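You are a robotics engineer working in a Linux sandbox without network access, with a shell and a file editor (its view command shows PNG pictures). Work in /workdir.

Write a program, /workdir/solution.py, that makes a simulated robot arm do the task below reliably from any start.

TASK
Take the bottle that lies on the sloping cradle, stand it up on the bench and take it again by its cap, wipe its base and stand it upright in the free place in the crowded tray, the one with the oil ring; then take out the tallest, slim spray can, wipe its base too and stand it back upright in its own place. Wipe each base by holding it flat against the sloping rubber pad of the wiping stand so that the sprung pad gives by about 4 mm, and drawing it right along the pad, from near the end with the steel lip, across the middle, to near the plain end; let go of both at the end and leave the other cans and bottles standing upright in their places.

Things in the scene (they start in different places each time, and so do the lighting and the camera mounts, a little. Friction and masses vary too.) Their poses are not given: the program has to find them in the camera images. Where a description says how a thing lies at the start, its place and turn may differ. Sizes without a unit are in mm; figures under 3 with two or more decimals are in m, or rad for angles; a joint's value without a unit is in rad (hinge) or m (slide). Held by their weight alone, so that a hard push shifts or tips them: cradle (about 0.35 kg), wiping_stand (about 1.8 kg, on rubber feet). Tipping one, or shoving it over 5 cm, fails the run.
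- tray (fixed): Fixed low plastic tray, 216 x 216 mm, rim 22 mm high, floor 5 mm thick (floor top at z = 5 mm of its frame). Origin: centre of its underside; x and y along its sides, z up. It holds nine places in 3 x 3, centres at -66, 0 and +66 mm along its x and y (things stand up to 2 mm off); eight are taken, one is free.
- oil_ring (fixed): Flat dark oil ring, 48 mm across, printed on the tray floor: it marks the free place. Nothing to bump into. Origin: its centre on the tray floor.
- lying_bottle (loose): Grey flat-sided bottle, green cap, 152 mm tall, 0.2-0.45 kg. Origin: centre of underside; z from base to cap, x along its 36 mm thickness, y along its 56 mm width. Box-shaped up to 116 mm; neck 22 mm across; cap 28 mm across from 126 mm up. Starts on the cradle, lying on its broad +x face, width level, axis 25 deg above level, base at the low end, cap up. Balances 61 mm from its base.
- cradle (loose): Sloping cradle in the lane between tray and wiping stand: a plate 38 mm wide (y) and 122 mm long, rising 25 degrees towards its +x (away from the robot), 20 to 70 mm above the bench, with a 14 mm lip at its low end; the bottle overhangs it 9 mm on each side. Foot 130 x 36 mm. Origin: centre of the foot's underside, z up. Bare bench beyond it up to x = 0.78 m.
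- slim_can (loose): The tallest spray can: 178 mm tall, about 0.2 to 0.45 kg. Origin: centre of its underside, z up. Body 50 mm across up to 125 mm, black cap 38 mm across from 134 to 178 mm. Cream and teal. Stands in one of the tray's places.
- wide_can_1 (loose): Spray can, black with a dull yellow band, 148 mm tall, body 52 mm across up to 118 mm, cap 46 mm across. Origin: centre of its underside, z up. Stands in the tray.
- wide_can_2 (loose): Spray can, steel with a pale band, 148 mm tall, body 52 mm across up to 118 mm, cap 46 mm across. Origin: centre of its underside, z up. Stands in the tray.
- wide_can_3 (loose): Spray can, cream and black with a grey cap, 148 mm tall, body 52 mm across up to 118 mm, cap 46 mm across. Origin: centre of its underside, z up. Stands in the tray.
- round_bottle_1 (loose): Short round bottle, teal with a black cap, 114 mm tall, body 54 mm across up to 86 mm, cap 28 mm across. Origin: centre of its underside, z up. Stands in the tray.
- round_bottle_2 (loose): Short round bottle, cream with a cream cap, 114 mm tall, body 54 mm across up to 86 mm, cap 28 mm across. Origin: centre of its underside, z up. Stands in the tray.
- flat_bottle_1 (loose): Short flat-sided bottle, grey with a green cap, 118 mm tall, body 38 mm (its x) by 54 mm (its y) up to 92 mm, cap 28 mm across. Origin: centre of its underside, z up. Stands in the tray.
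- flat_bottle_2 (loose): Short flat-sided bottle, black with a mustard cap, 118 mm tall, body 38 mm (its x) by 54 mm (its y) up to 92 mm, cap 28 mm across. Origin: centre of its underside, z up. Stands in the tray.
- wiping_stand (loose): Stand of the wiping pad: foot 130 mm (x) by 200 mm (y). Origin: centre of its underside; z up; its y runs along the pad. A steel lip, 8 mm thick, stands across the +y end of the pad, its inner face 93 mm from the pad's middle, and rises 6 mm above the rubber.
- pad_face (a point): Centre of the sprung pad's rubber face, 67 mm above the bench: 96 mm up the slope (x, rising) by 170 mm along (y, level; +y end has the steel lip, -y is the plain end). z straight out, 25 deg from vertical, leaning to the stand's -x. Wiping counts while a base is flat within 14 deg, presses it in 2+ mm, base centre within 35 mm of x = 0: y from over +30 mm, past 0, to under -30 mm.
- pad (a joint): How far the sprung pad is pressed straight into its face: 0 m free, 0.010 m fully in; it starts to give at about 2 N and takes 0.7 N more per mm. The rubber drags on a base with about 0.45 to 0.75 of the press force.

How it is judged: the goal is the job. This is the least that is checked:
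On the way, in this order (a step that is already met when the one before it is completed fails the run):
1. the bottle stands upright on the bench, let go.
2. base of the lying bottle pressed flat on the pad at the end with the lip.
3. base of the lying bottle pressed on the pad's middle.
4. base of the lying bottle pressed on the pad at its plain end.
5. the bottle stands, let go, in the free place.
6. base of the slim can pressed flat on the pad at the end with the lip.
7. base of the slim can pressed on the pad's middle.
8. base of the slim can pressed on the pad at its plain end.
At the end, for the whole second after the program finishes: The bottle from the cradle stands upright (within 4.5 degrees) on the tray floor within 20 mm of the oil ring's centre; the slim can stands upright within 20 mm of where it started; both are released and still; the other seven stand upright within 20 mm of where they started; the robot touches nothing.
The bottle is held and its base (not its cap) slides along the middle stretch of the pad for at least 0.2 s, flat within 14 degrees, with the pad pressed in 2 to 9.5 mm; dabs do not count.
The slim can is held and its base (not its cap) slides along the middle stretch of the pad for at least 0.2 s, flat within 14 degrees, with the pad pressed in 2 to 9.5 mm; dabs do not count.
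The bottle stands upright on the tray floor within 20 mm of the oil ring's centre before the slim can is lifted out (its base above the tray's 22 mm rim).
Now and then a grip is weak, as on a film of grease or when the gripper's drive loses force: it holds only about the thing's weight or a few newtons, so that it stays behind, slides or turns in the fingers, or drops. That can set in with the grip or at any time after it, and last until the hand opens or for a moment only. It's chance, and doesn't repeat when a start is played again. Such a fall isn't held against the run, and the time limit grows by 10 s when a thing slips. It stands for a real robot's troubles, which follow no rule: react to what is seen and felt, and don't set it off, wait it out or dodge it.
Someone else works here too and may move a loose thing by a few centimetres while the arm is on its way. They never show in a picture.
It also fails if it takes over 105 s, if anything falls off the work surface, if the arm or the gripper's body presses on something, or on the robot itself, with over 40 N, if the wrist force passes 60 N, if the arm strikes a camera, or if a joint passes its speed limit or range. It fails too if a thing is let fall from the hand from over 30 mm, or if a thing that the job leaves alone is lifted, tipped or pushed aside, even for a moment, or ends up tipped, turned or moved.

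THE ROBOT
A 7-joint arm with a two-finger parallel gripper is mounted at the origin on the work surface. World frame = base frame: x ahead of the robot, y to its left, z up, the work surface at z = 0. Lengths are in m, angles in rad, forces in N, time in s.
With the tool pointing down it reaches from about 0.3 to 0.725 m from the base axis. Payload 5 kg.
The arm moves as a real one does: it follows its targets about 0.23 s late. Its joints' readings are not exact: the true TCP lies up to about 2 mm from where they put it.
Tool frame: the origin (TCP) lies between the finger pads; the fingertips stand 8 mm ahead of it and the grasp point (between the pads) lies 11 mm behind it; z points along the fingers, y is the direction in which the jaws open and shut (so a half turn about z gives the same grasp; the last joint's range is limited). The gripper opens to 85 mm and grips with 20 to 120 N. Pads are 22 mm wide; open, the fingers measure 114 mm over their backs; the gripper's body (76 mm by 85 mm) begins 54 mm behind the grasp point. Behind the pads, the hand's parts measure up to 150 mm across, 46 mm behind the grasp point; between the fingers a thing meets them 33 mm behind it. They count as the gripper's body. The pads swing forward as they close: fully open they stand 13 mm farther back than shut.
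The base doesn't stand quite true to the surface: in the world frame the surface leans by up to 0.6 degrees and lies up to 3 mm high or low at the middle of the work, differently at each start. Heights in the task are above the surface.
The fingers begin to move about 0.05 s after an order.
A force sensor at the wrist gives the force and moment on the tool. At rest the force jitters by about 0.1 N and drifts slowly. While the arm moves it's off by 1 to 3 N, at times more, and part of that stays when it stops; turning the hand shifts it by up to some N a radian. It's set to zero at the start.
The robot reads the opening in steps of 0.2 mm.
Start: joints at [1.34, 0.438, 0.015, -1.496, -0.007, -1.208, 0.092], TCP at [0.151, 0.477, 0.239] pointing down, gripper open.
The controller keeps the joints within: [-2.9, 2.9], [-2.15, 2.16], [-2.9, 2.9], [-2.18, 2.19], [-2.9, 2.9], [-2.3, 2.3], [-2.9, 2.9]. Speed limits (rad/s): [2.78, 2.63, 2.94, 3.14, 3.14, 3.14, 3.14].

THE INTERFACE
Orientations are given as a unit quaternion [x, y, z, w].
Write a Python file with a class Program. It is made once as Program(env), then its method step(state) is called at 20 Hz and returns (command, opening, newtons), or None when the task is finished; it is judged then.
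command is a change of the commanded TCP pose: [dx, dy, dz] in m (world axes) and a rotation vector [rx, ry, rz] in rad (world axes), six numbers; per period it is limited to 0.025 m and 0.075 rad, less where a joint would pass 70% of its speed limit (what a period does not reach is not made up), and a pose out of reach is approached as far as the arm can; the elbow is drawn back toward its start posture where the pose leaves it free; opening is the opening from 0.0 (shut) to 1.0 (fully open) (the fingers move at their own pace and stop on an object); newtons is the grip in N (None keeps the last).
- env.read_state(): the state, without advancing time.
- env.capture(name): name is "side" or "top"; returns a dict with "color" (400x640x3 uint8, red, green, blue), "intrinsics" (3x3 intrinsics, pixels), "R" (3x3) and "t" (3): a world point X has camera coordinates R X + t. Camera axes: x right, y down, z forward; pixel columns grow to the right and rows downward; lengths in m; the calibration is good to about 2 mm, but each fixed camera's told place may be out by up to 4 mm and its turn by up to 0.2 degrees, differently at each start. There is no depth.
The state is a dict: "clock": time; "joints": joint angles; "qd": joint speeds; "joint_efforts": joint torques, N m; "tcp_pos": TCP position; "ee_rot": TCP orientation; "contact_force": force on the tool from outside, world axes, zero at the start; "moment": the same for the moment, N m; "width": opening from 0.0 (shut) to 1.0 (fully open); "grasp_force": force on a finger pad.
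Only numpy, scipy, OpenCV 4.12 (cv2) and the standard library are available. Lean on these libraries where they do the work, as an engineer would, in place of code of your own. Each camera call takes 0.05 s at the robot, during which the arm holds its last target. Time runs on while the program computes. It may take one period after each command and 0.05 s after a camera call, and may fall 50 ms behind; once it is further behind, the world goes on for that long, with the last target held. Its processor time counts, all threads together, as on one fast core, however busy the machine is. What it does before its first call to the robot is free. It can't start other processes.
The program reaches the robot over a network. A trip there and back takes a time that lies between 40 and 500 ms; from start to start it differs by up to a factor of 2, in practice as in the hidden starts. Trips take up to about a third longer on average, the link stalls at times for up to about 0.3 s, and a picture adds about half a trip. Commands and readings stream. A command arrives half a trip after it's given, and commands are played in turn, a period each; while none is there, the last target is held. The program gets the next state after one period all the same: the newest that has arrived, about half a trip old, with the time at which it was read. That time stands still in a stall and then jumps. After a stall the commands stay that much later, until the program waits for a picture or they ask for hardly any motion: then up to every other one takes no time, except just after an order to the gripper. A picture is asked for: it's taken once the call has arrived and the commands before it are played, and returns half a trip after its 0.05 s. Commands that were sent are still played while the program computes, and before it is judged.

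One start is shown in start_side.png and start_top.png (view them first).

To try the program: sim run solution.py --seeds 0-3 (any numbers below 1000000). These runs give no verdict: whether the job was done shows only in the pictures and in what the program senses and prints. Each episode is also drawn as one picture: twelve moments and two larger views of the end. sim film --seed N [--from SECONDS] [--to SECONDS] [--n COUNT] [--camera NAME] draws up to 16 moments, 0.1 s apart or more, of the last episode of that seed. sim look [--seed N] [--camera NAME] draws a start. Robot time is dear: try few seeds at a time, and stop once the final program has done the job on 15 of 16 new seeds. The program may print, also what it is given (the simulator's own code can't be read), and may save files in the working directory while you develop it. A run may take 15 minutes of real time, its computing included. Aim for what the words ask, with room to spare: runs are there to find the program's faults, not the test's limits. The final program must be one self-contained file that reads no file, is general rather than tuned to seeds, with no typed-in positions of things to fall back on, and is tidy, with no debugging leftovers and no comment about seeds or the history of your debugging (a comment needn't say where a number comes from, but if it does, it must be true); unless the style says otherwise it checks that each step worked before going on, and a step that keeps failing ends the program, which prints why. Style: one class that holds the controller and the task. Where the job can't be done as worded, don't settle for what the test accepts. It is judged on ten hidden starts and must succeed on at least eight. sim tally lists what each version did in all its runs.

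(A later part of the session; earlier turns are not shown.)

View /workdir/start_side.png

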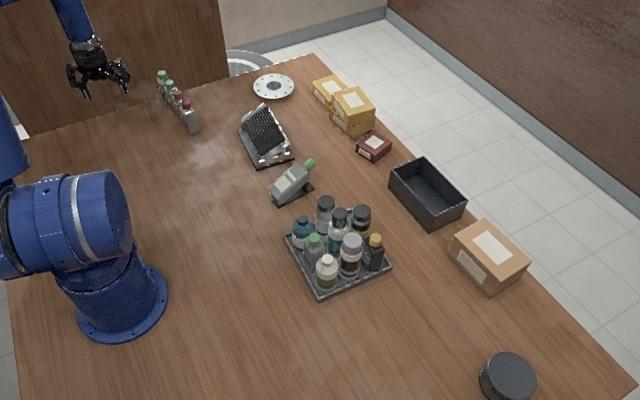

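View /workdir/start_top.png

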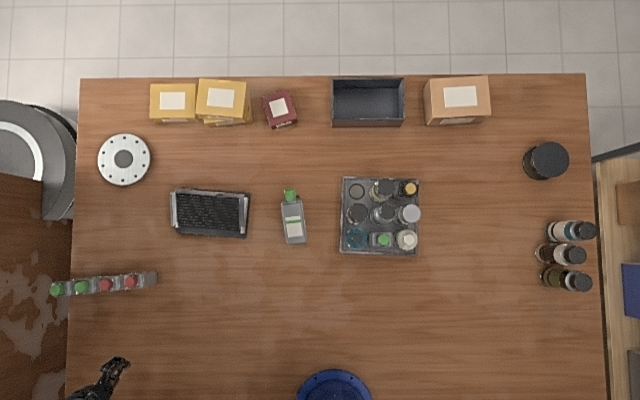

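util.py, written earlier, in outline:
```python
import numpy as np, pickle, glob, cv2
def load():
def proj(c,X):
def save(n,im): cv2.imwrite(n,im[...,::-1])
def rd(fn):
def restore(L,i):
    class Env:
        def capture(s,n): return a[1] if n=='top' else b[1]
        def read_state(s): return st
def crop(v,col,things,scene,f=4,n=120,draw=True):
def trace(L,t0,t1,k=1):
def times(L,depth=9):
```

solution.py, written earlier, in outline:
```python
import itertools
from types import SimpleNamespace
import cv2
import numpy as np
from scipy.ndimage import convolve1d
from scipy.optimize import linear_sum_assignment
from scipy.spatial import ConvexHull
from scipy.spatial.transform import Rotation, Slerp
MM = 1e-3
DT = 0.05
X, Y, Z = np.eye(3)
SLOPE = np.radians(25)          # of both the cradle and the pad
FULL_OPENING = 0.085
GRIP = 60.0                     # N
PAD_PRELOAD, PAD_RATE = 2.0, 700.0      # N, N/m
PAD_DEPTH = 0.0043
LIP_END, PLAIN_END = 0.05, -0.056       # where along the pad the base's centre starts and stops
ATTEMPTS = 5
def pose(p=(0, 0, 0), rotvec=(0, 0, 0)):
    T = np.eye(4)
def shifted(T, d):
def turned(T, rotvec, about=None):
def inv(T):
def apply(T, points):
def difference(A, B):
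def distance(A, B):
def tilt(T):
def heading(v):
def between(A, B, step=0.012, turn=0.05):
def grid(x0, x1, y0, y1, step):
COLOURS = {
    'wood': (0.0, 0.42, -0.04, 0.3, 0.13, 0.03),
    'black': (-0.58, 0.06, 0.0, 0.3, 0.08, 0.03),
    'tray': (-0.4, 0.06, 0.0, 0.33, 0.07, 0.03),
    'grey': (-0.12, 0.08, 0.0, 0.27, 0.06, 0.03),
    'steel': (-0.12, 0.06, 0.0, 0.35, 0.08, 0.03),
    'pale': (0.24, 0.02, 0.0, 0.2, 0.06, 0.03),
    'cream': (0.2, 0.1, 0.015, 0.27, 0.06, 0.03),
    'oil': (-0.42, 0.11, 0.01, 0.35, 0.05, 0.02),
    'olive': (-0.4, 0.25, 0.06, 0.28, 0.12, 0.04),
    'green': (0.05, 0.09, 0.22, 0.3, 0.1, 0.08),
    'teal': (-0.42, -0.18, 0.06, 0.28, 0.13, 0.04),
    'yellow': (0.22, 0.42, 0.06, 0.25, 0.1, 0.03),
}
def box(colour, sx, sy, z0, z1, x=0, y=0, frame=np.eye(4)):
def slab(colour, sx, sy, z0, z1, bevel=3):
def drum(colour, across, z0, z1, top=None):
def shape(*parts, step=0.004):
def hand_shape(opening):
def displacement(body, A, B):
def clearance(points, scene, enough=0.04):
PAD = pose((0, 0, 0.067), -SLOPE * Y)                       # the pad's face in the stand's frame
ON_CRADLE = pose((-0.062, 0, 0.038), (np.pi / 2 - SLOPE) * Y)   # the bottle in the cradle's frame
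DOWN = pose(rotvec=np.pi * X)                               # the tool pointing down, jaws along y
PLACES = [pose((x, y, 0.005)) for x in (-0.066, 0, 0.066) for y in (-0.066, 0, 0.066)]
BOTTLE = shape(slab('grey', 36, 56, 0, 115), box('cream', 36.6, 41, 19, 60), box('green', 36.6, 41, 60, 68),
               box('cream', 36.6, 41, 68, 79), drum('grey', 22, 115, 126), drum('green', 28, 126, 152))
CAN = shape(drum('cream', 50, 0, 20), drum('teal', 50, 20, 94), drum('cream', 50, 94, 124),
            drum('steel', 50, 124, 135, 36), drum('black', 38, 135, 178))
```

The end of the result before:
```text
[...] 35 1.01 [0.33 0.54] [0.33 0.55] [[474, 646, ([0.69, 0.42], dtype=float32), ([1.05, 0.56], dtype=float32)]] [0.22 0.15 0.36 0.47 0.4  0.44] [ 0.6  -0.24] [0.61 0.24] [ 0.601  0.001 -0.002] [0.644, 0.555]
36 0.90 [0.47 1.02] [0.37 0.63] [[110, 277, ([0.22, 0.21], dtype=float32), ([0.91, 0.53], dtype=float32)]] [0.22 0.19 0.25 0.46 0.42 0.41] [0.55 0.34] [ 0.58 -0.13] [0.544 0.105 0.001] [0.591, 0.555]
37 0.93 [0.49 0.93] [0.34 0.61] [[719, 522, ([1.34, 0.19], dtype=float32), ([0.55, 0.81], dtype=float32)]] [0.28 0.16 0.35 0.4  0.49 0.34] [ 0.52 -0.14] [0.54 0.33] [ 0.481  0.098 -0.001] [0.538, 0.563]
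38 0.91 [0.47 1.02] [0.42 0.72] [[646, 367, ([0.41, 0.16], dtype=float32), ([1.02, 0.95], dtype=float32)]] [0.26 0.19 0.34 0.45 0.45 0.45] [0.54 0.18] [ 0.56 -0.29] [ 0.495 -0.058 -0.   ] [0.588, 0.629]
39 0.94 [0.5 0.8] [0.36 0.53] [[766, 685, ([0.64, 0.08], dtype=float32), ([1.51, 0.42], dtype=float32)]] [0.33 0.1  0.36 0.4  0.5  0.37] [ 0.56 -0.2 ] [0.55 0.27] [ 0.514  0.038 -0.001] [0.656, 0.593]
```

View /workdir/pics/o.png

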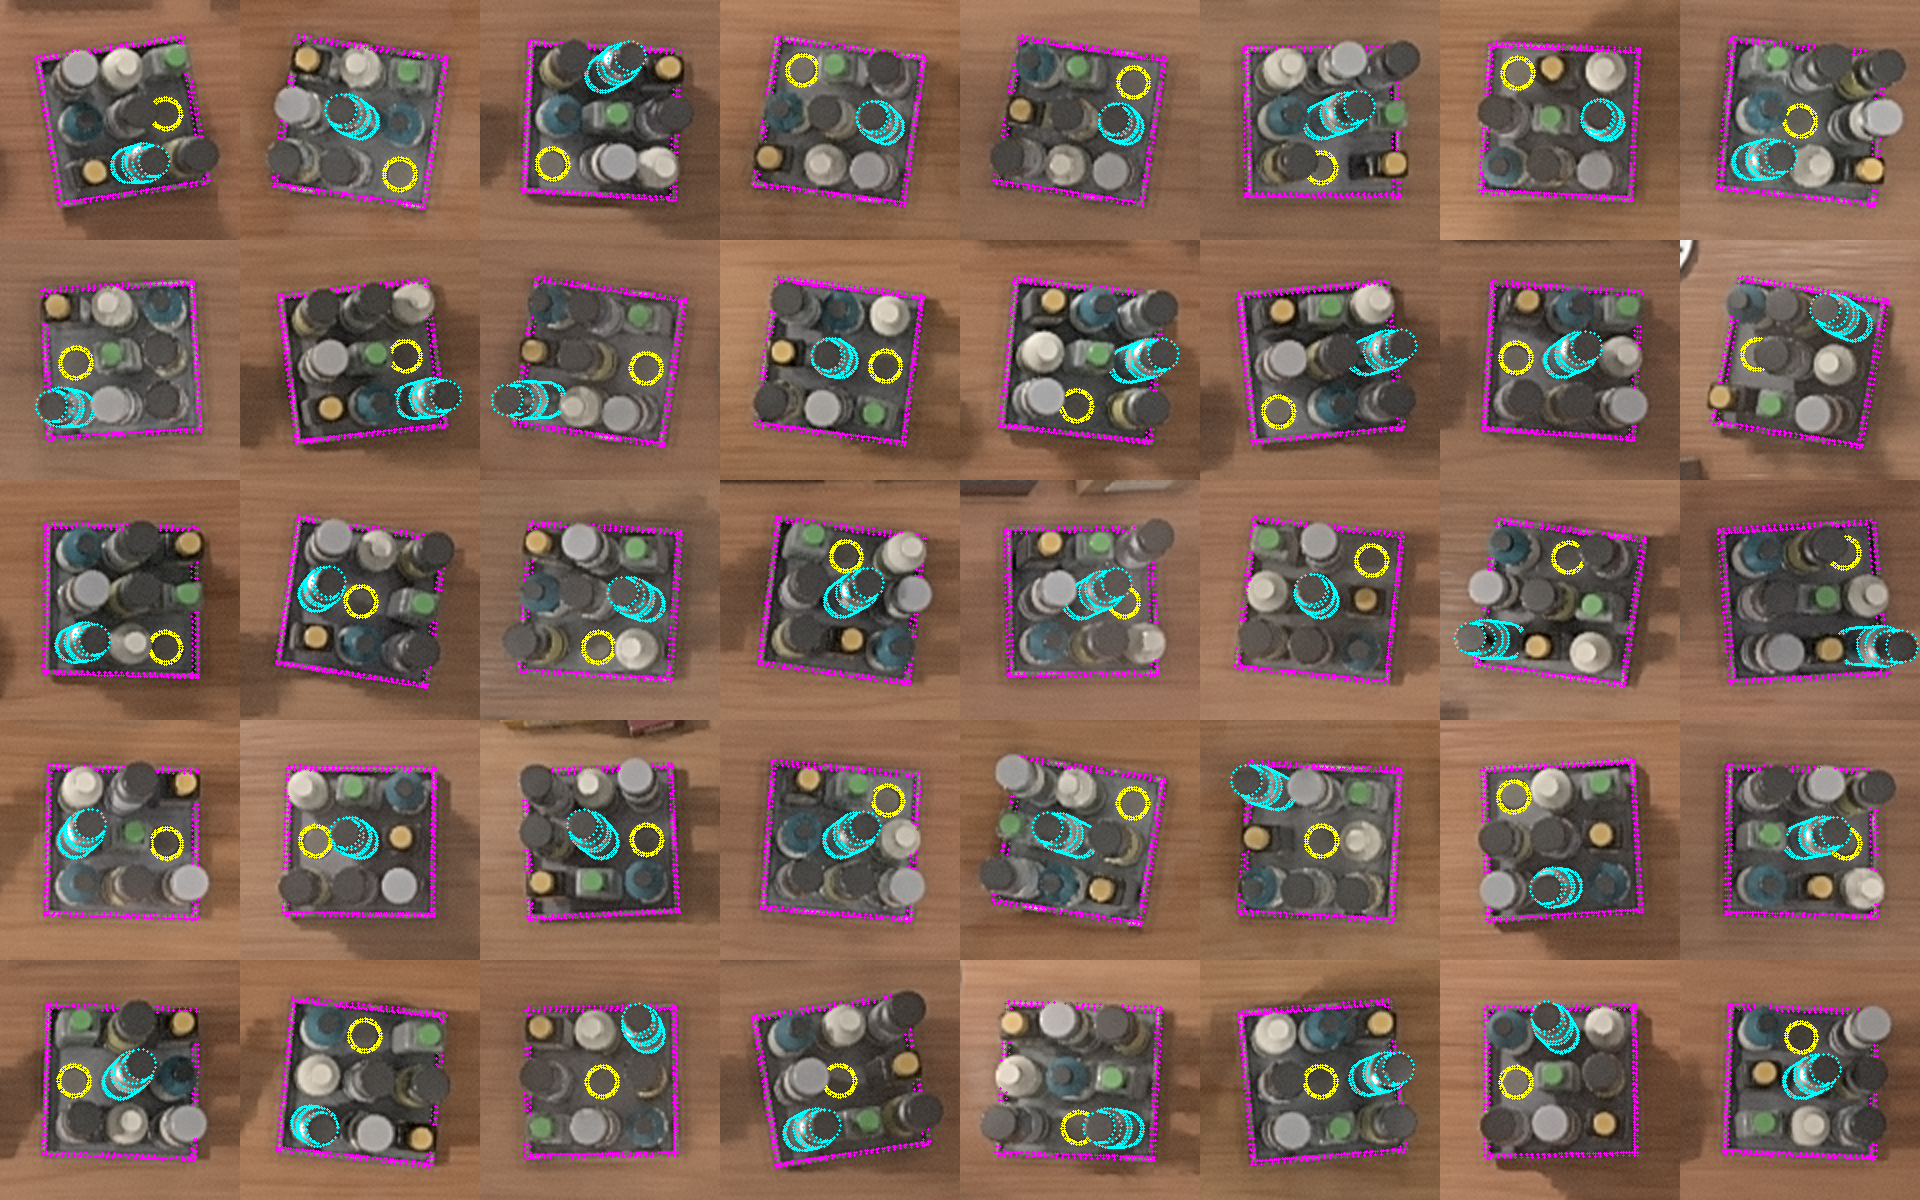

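```bash
cd /workdir; cat > t8.py <<'E'
from util import *
import solution as S,sys,time
from solution import *
cv2.setNumThreads(1)
rng=np.random.default_rng(0)
def fmt(x): return '[%5.1f %5.1f %5.1f|%5.1f %5.1f]'%(*x[:3]*1e3,*np.degrees(x[4:]))
for f in sys.argv[1:]:
  L=rd(f);n=sum(s[0]=='side' for s in L['shot']);g0=None
  for i in range(1,n):
    p,_,_=restore(L,i)
    if not p.held: g0=None;continue
    it=p.held
    if g0 is None: g0=it.grip.copy()
    out=[]
    for sl,an in ((0,0),(-.012,0),(0,8),(-.006,-20)):
        it.grip=pose((0,0,sl))@pose(-.011*Z,np.radians(an)*Y)@pose(.011*Z)@g0
        N=[];p.note=lambda *a:N.append(a)
        r=p.has_slipped(it,p.views);a=N[0]
        out.append('%s %.2f/%.2f>%.2f/%.2f %s'%('T' if r else '-',*a[1],*a[2],fmt(difference(g0,it.grip) if r or sl or an else a[4])))
    print(f[-3:],i,it.name[:3],len(p.views),*out)
E
export OPENBLAS_NUM_THREADS=1; python3 t8.py 21190436 21190415 21190410 21190380 20783366 
python3 -c "
from util import *
import solution as S
D=load();o=[]
for k in (25,36):
    d=D[k]
    class Env:
        def capture(s,n): return d[n]
        def read_state(s): return d['state']
    p=S.Program(Env()); p.state=d['state'];p.survey()
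    o.append(np.hstack([crop(p.first_views[n],d[n]['color'],[(S.TRAY,p.tray),(S.RING,p.bottle.home),(S.CAN,p.can.pose)],p.scene(),4,160) for n in ('top','side')]))
save('pics/o.png',np.vstack(o))"
```

View /workdir/pics/o.png

```text
436 2 bot 2 T 0.25/0.12>0.40/0.13 [ -6.2  -0.6  -3.1| -0.7  -0.0] T 0.30/0.12>0.38/0.14 [ -4.0  -0.4  -6.1| -0.7  -0.0] T 0.29/0.09>0.38/0.14 [ -3.4  -0.4  -5.8| -0.3  -0.0] T 0.13/-0.07>0.39/0.13 [ -7.2  -0.2  -6.3| -1.7  -0.0]
436 3 bot 2 T 0.26/0.09>0.41/0.13 [ -5.9  -0.4  -3.5| -0.5   0.0] T 0.32/0.11>0.40/0.13 [ -4.5  -0.2  -6.2| -0.6   0.0] T 0.29/0.10>0.40/0.13 [ -3.8  -0.2  -5.9| -0.2   0.0] T 0.14/-0.05>0.41/0.14 [ -6.3  -0.2  -5.7| -1.2  -0.0]
436 8 bot 2 - 0.41/0.23>0.42/0.24 [ -1.5  -0.7  -1.3| -0.6  -0.0] - 0.38/0.23>0.42/0.24 [  0.0   0.0 -12.0|  0.0   0.0] T 0.15/0.09>0.41/0.23 [ -0.6  -0.6  -2.1|  0.6  -0.0] T 0.19/-0.02>0.41/0.24 [  0.2  -0.5  -5.8|  2.1  -0.0]
436 9 bot 2 - 0.43/0.22>0.45/0.23 [ -1.7   0.0  -1.3| -0.9  -0.0] - 0.41/0.23>0.44/0.22 [  0.0   0.0 -12.0|  0.0   0.0] T 0.14/0.05>0.46/0.22 [ -1.1   0.0  -1.7| -0.1  -0.0] T 0.22/-0.05>0.42/0.23 [ -0.0   0.1  -9.5|  1.1   0.0]
436 10 bot 1 - 0.26/0.30>0.30/0.33 [  2.3   0.2  -5.1|  0.4   0.0] - 0.24/0.34>0.30/0.33 [  0.0   0.0 -12.0|  0.0   0.0] T 0.17/0.18>0.28/0.34 [  2.9   0.4  -7.8|  1.1   0.0] T 0.09/-0.35>0.30/0.32 [  3.2   0.3  -5.9|  1.2   0.0]
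436 13 sli 2 - 0.53/0.26>0.57/0.25 [ -2.5   0.1  -2.1| -0.6   0.0] T 0.42/0.23>0.57/0.26 [ -2.2   0.2  -3.6| -0.6   0.0] T 0.20/0.03>0.57/0.25 [ -1.9   0.0  -1.4| -0.0   0.0] T 0.16/-0.12>0.57/0.26 [ -2.8   0.1  -1.8| -0.9   0.0]
436 14 sli 2 - 0.53/0.20>0.58/0.20 [ -4.7  -0.1   0.8| -1.1  -0.0] T 0.41/0.17>0.58/0.20 [ -4.6  -0.1   1.7| -0.7   0.0] T 0.17/-0.01>0.58/0.20 [ -4.0  -0.1   0.9| -0.3   0.0] T 0.18/-0.06>0.58/0.20 [ -3.6  -0.1   0.7| -0.1   0.0]
436 15 sli 1 - 0.40/0.25>0.42/0.27 [  1.0  -0.1  -2.2| -0.0   0.0] T 0.22/0.25>0.43/0.27 [  1.9   0.6  -4.2|  0.1   0.0] T 0.18/0.11>0.43/0.27 [  1.8   0.4  -3.6|  0.2   0.0] T 0.15/-0.20>0.42/0.26 [  2.2   0.1  -3.0|  0.8   0.0]
415 2 bot 2 - 0.36/0.11>0.45/0.13 [ -5.2  -0.8  -1.7| -0.7  -0.0] T 0.31/0.12>0.45/0.14 [ -5.3  -0.6  -3.7| -1.0  -0.0] T 0.32/0.09>0.45/0.14 [ -4.8  -0.6  -3.4| -0.6  -0.0] T 0.17/-0.02>0.44/0.14 [ -6.2  -0.6  -4.5| -1.5  -0.0]
415 5 bot 2 - 0.36/0.12>0.40/0.13 [ -5.6   1.4   1.6| -1.3   0.0] - 0.41/0.13>0.40/0.13 [  0.0   0.0 -12.0|  0.0   0.0] T 0.14/-0.03>0.38/0.13 [ -3.0   0.7  -8.7|  0.1   0.0] T 0.12/-0.10>0.36/0.14 [ -4.6   0.7  -9.6| -2.3   0.0]
415 6 bot 2 - 0.39/0.15>0.43/0.17 [ -2.5  -0.7  -2.8| -1.0  -0.0] - 0.39/0.15>0.43/0.17 [  0.0   0.0 -12.0|  0.0   0.0] T 0.12/-0.01>0.42/0.18 [ -3.4  -0.8  -3.1| -2.6  -0.0] T 0.14/-0.09>0.42/0.17 [ -2.9  -0.7  -1.6| -1.6  -0.0]
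415 7 bot 1 - 0.49/0.34>0.49/0.37 [ -0.8   0.1  -7.1|  0.6  -0.0] - 0.47/0.35>0.49/0.37 [  0.0   0.0 -12.0|  0.0   0.0] T 0.28/0.08>0.51/0.35 [  0.6  -0.3  -2.3|  1.1  -0.0] T 0.16/-0.12>0.48/0.37 [ -1.7   0.1  -7.7| -0.7   0.0]
415 10 sli 2 - 0.52/0.16>0.54/0.17 [ -0.6   0.2  -3.0| -0.2   0.0] T 0.46/0.14>0.55/0.16 [ -0.5   0.3  -3.7| -0.2   0.0] T 0.18/-0.02>0.55/0.16 [  0.1   0.2  -2.7|  0.3   0.0] T 0.18/-0.12>0.55/0.16 [  0.4   0.2  -3.0|  1.0   0.0]
415 11 sli 2 - 0.48/0.16>0.56/0.17 [ -1.0   0.9  -3.6|  0.0  -0.0] - 0.50/0.16>0.56/0.18 [  0.0   0.0 -12.0|  0.0   0.0] T 0.19/-0.03>0.55/0.17 [ -0.7   0.8  -2.6|  0.6  -0.0] T 0.18/-0.11>0.56/0.17 [ -0.1   0.9  -4.6|  0.8  -0.0]
415 12 sli 2 - 0.49/0.15>0.53/0.17 [ -3.2  -0.1   0.9| -0.8   0.0] T 0.35/0.12>0.53/0.16 [ -3.3   0.0   3.0| -0.5  -0.0] T 0.21/-0.02>0.54/0.16 [ -2.1  -0.2   0.6| -0.1  -0.0] T 0.24/-0.08>0.54/0.16 [ -2.0  -0.0   1.8|  0.6  -0.0]
415 13 sli 1 - 0.55/0.27>0.56/0.27 [ -0.7   0.1  -0.7| -0.5  -0.0] T 0.39/0.21>0.56/0.26 [ -0.6   0.4  -1.3| -0.3  -0.0] T 0.27/0.01>0.56/0.26 [ -0.4   0.4  -1.4| -0.1  -0.0] T 0.21/-0.13>0.56/0.27 [ -0.8   0.3  -1.0| -0.5  -0.0]
410 2 bot 2 - 0.30/0.18>0.37/0.19 [ -4.4  -0.7  -1.0| -0.5  -0.0] T 0.24/0.16>0.37/0.19 [ -4.4  -0.7  -1.0| -0.5  -0.0] T 0.25/0.15>0.36/0.19 [ -3.4  -0.7  -0.3|  0.1  -0.0] T 0.14/0.03>0.36/0.19 [ -4.3  -0.5  -4.4| -1.3  -0.0]
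410 5 bot 2 - 0.31/0.18>0.33/0.23 [  1.2  -1.0  -9.4|  1.4   0.0] - 0.32/0.22>0.33/0.23 [  0.0   0.0 -12.0|  0.0   0.0] T 0.18/0.07>0.34/0.23 [  2.0  -0.8 -11.7|  2.0   0.0] T 0.07/-0.12>0.34/0.23 [  3.4  -0.7 -17.1|  3.2   0.0]
410 6 bot 2 T 0.35/0.16>0.41/0.19 [ -2.6  -1.4  -3.7|  1.1  -0.0] - 0.35/0.18>0.41/0.19 [  0.0   0.0 -12.0|  0.0   0.0] T 0.32/0.05>0.42/0.19 [ -2.1  -1.4  -4.4|  2.1  -0.0] T 0.12/-0.12>0.43/0.18 [ -1.6  -1.2  -8.1|  2.9  -0.0]
410 7 bot 1 - 0.25/0.38>0.30/0.42 [ -3.3   0.1  -6.3|  0.2   0.0] T 0.19/0.37>0.29/0.44 [ -2.0   0.3  -6.7|  1.6   0.0] T 0.11/0.19>0.30/0.44 [ -2.8   0.3  -6.7|  1.0  -0.0] T 0.10/0.04>0.29/0.43 [ -1.8   0.2  -5.4|  1.7   0.0]
380 2 bot 2 - 0.50/0.15>0.52/0.13 [ -1.2  -0.5  -2.3|  0.0   0.0] T 0.38/0.12>0.52/0.13 [ -1.2  -0.5  -2.3|  0.0   0.0] T 0.35/0.14>0.53/0.14 [ -0.1  -0.5  -1.2|  1.0   0.0] T 0.23/0.04>0.53/0.13 [  0.7  -0.2  -3.4|  0.5   0.0]
380 6 bot 2 T 0.27/0.07>0.32/0.12 [ -1.0  -0.7  13.9| -5.6  -0.1] - 0.25/0.07>0.29/0.14 [  0.0   0.0 -12.0|  0.0   0.0] - 0.26/0.08>0.31/0.14 [ 20.3   0.0  -1.4|  8.0  -0.0] T 0.15/-0.23>0.31/0.13 [  1.0  -0.2  17.0| -2.9  -0.0]
380 7 bot 1 T 0.15/0.04>0.43/0.17 [ 11.8  -0.2  -2.6|  1.7   0.0] T 0.16/0.09>0.42/0.18 [ 11.7   0.1 -10.4|  1.4   0.0] - 0.37/0.11>0.38/0.20 [ 20.3   0.0  -1.4|  8.0  -0.0] T 0.03/-0.49>0.37/0.19 [ 12.6   0.2 -14.1|  1.6   0.0]
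380 8 bot 1 T 0.19/0.14>0.39/0.18 [ 17.5   0.2 -11.0|  4.6   0.0] T 0.21/0.17>0.32/0.22 [  9.6   0.2 -10.2|  1.3  -0.0] - 0.34/0.13>0.29/0.21 [ 20.3   0.0  -1.4|  8.0  -0.0] T 0.03/-0.53>0.29/0.21 [ 14.6   0.2 -10.6|  4.9  -0.0]
380 13 bot 2 - 0.41/0.20>0.42/0.22 [  1.2  -0.1 -12.6| -0.6  -0.0] - 0.40/0.20>0.40/0.25 [  0.0   0.0 -12.0|  0.0   0.0] T 0.19/0.16>0.43/0.22 [  1.9  -0.1 -12.5|  0.2  -0.0] T 0.15/-0.19>0.40/0.25 [  3.7  -0.1 -18.0|  3.3  -0.0]
380 14 bot 2 - 0.54/0.23>0.54/0.23 [ -1.5  -0.4   0.1| -0.6  -0.0] - 0.51/0.23>0.54/0.23 [  0.0   0.0 -12.0|  0.0   0.0] T 0.22/0.14>0.54/0.25 [ -0.5  -0.3  -0.3|  0.4  -0.0] T 0.27/-0.13>0.52/0.23 [  0.7  -0.1  -8.0|  1.8  -0.0]
380 15 bot 1 - 0.31/0.13>0.34/0.15 [  1.7  -0.1  -6.1|  2.7  -0.0] - 0.33/0.13>0.35/0.15 [  0.0   0.0 -12.0|  0.0   0.0] T 0.17/0.11>0.35/0.15 [  0.2   0.0  -7.8|  1.4  -0.0] T 0.14/-0.20>0.33/0.15 [  1.4  -0.3  -4.8|  2.2  -0.0]
380 18 sli 2 - 0.54/0.31>0.55/0.32 [  1.0   0.0  -2.1|  0.2  -0.0] T 0.38/0.24>0.55/0.32 [  1.0   0.0  -2.1|  0.2  -0.0] T 0.30/0.21>0.55/0.32 [  0.4  -0.1  -1.7| -0.3  -0.0] T 0.21/-0.24>0.55/0.32 [  0.7  -0.1  -1.9| -0.0  -0.0]
380 19 sli 2 - 0.60/0.27>0.63/0.28 [  1.7  -0.1  -2.0|  0.4  -0.0] T 0.42/0.20>0.63/0.27 [  1.7   0.1  -2.6|  0.2  -0.0] T 0.35/0.18>0.63/0.28 [  2.1   0.1  -2.5|  0.6  -0.0] T 0.22/-0.19>0.63/0.27 [  2.3   0.0  -2.2|  0.8  -0.0]
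380 20 sli 1 - 0.53/0.38>0.54/0.38 [ -2.1  -0.1  -0.6| -0.7  -0.0] T 0.38/0.29>0.53/0.40 [  0.3   0.6   4.6| -2.0   0.0] T 0.38/0.31>0.54/0.39 [ -0.4   0.4   2.8| -1.4   0.0] T 0.21/0.06>0.54/0.39 [ -2.6  -0.1  -0.7| -1.0  -0.0]
366 2 bot 2 - 0.44/0.10>0.44/0.10 [  0.7   0.1   0.5|  0.4   0.0] T 0.29/0.07>0.42/0.10 [  1.5  -0.0  -8.1| -1.7  -0.0] T 0.31/0.10>0.44/0.10 [  3.6   0.1   3.7|  2.6   0.0] T 0.22/0.01>0.44/0.10 [  4.0   0.1   2.9|  2.1   0.0]
366 5 bot 2 - 0.43/0.21>0.44/0.20 [ -1.3  -0.1  -0.7| -0.1  -0.0] - 0.40/0.21>0.42/0.21 [  0.0   0.0 -12.0|  0.0   0.0] T 0.15/0.06>0.42/0.21 [ -2.5  -0.2   1.8| -1.9  -0.0] T 0.07/-0.05>0.42/0.22 [  0.5   0.0  -5.2|  2.5  -0.0]
366 6 bot 2 - 0.42/0.22>0.41/0.21 [ -1.5   0.5  -1.3| -0.3   0.0] - 0.39/0.22>0.39/0.22 [  0.0   0.0 -12.0|  0.0   0.0] T 0.18/0.09>0.42/0.22 [ -2.6   0.4   1.3| -2.1   0.0] T 0.06/0.00>0.41/0.22 [ -1.7   0.4  -4.4| -1.4   0.0]
366 7 bot 2 - 0.42/0.05>0.43/0.05 [ -2.0   0.1  -0.7| -0.6  -0.0] - 0.39/0.05>0.39/0.06 [  0.0   0.0 -12.0|  0.0   0.0] T 0.16/-0.07>0.42/0.05 [ -1.1   0.1  -1.3|  0.6  -0.0] T 0.07/-0.05>0.39/0.05 [ -1.7   0.1  -7.4| -1.3  -0.0]
366 8 bot 2 - 0.33/0.20>0.38/0.20 [ -2.7   0.3  -1.3|  0.7   0.0] T 0.32/0.18>0.38/0.20 [ -2.7   0.3  -1.3|  0.7   0.0] T 0.12/0.06>0.38/0.20 [ -1.7  -0.0   2.0|  1.3   0.0] T 0.14/-0.11>0.37/0.20 [ -3.3   0.2  -0.1| -0.1   0.0]
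366 11 sli 2 - 0.58/0.16>0.59/0.16 [  0.2  -0.2  -1.4| -0.1   0.0] T 0.43/0.13>0.58/0.16 [  0.3   0.1  -3.9| -0.3   0.0] T 0.24/0.00>0.60/0.16 [  0.8  -0.1  -2.0|  0.4  -0.0] T 0.09/-0.12>0.59/0.16 [  1.1  -0.1  -2.3|  0.7  -0.0]
366 12 sli 2 - 0.42/0.24>0.48/0.26 [  0.9   0.2  -3.3|  1.6  -0.0] T 0.28/0.24>0.49/0.25 [ -0.6   0.1  -3.0|  0.4  -0.0] T 0.23/0.14>0.49/0.25 [  0.3  -0.1  -2.4|  1.2  -0.0] T 0.14/-0.08>0.48/0.26 [ -0.8   0.3  -3.4|  0.1   0.0]
```

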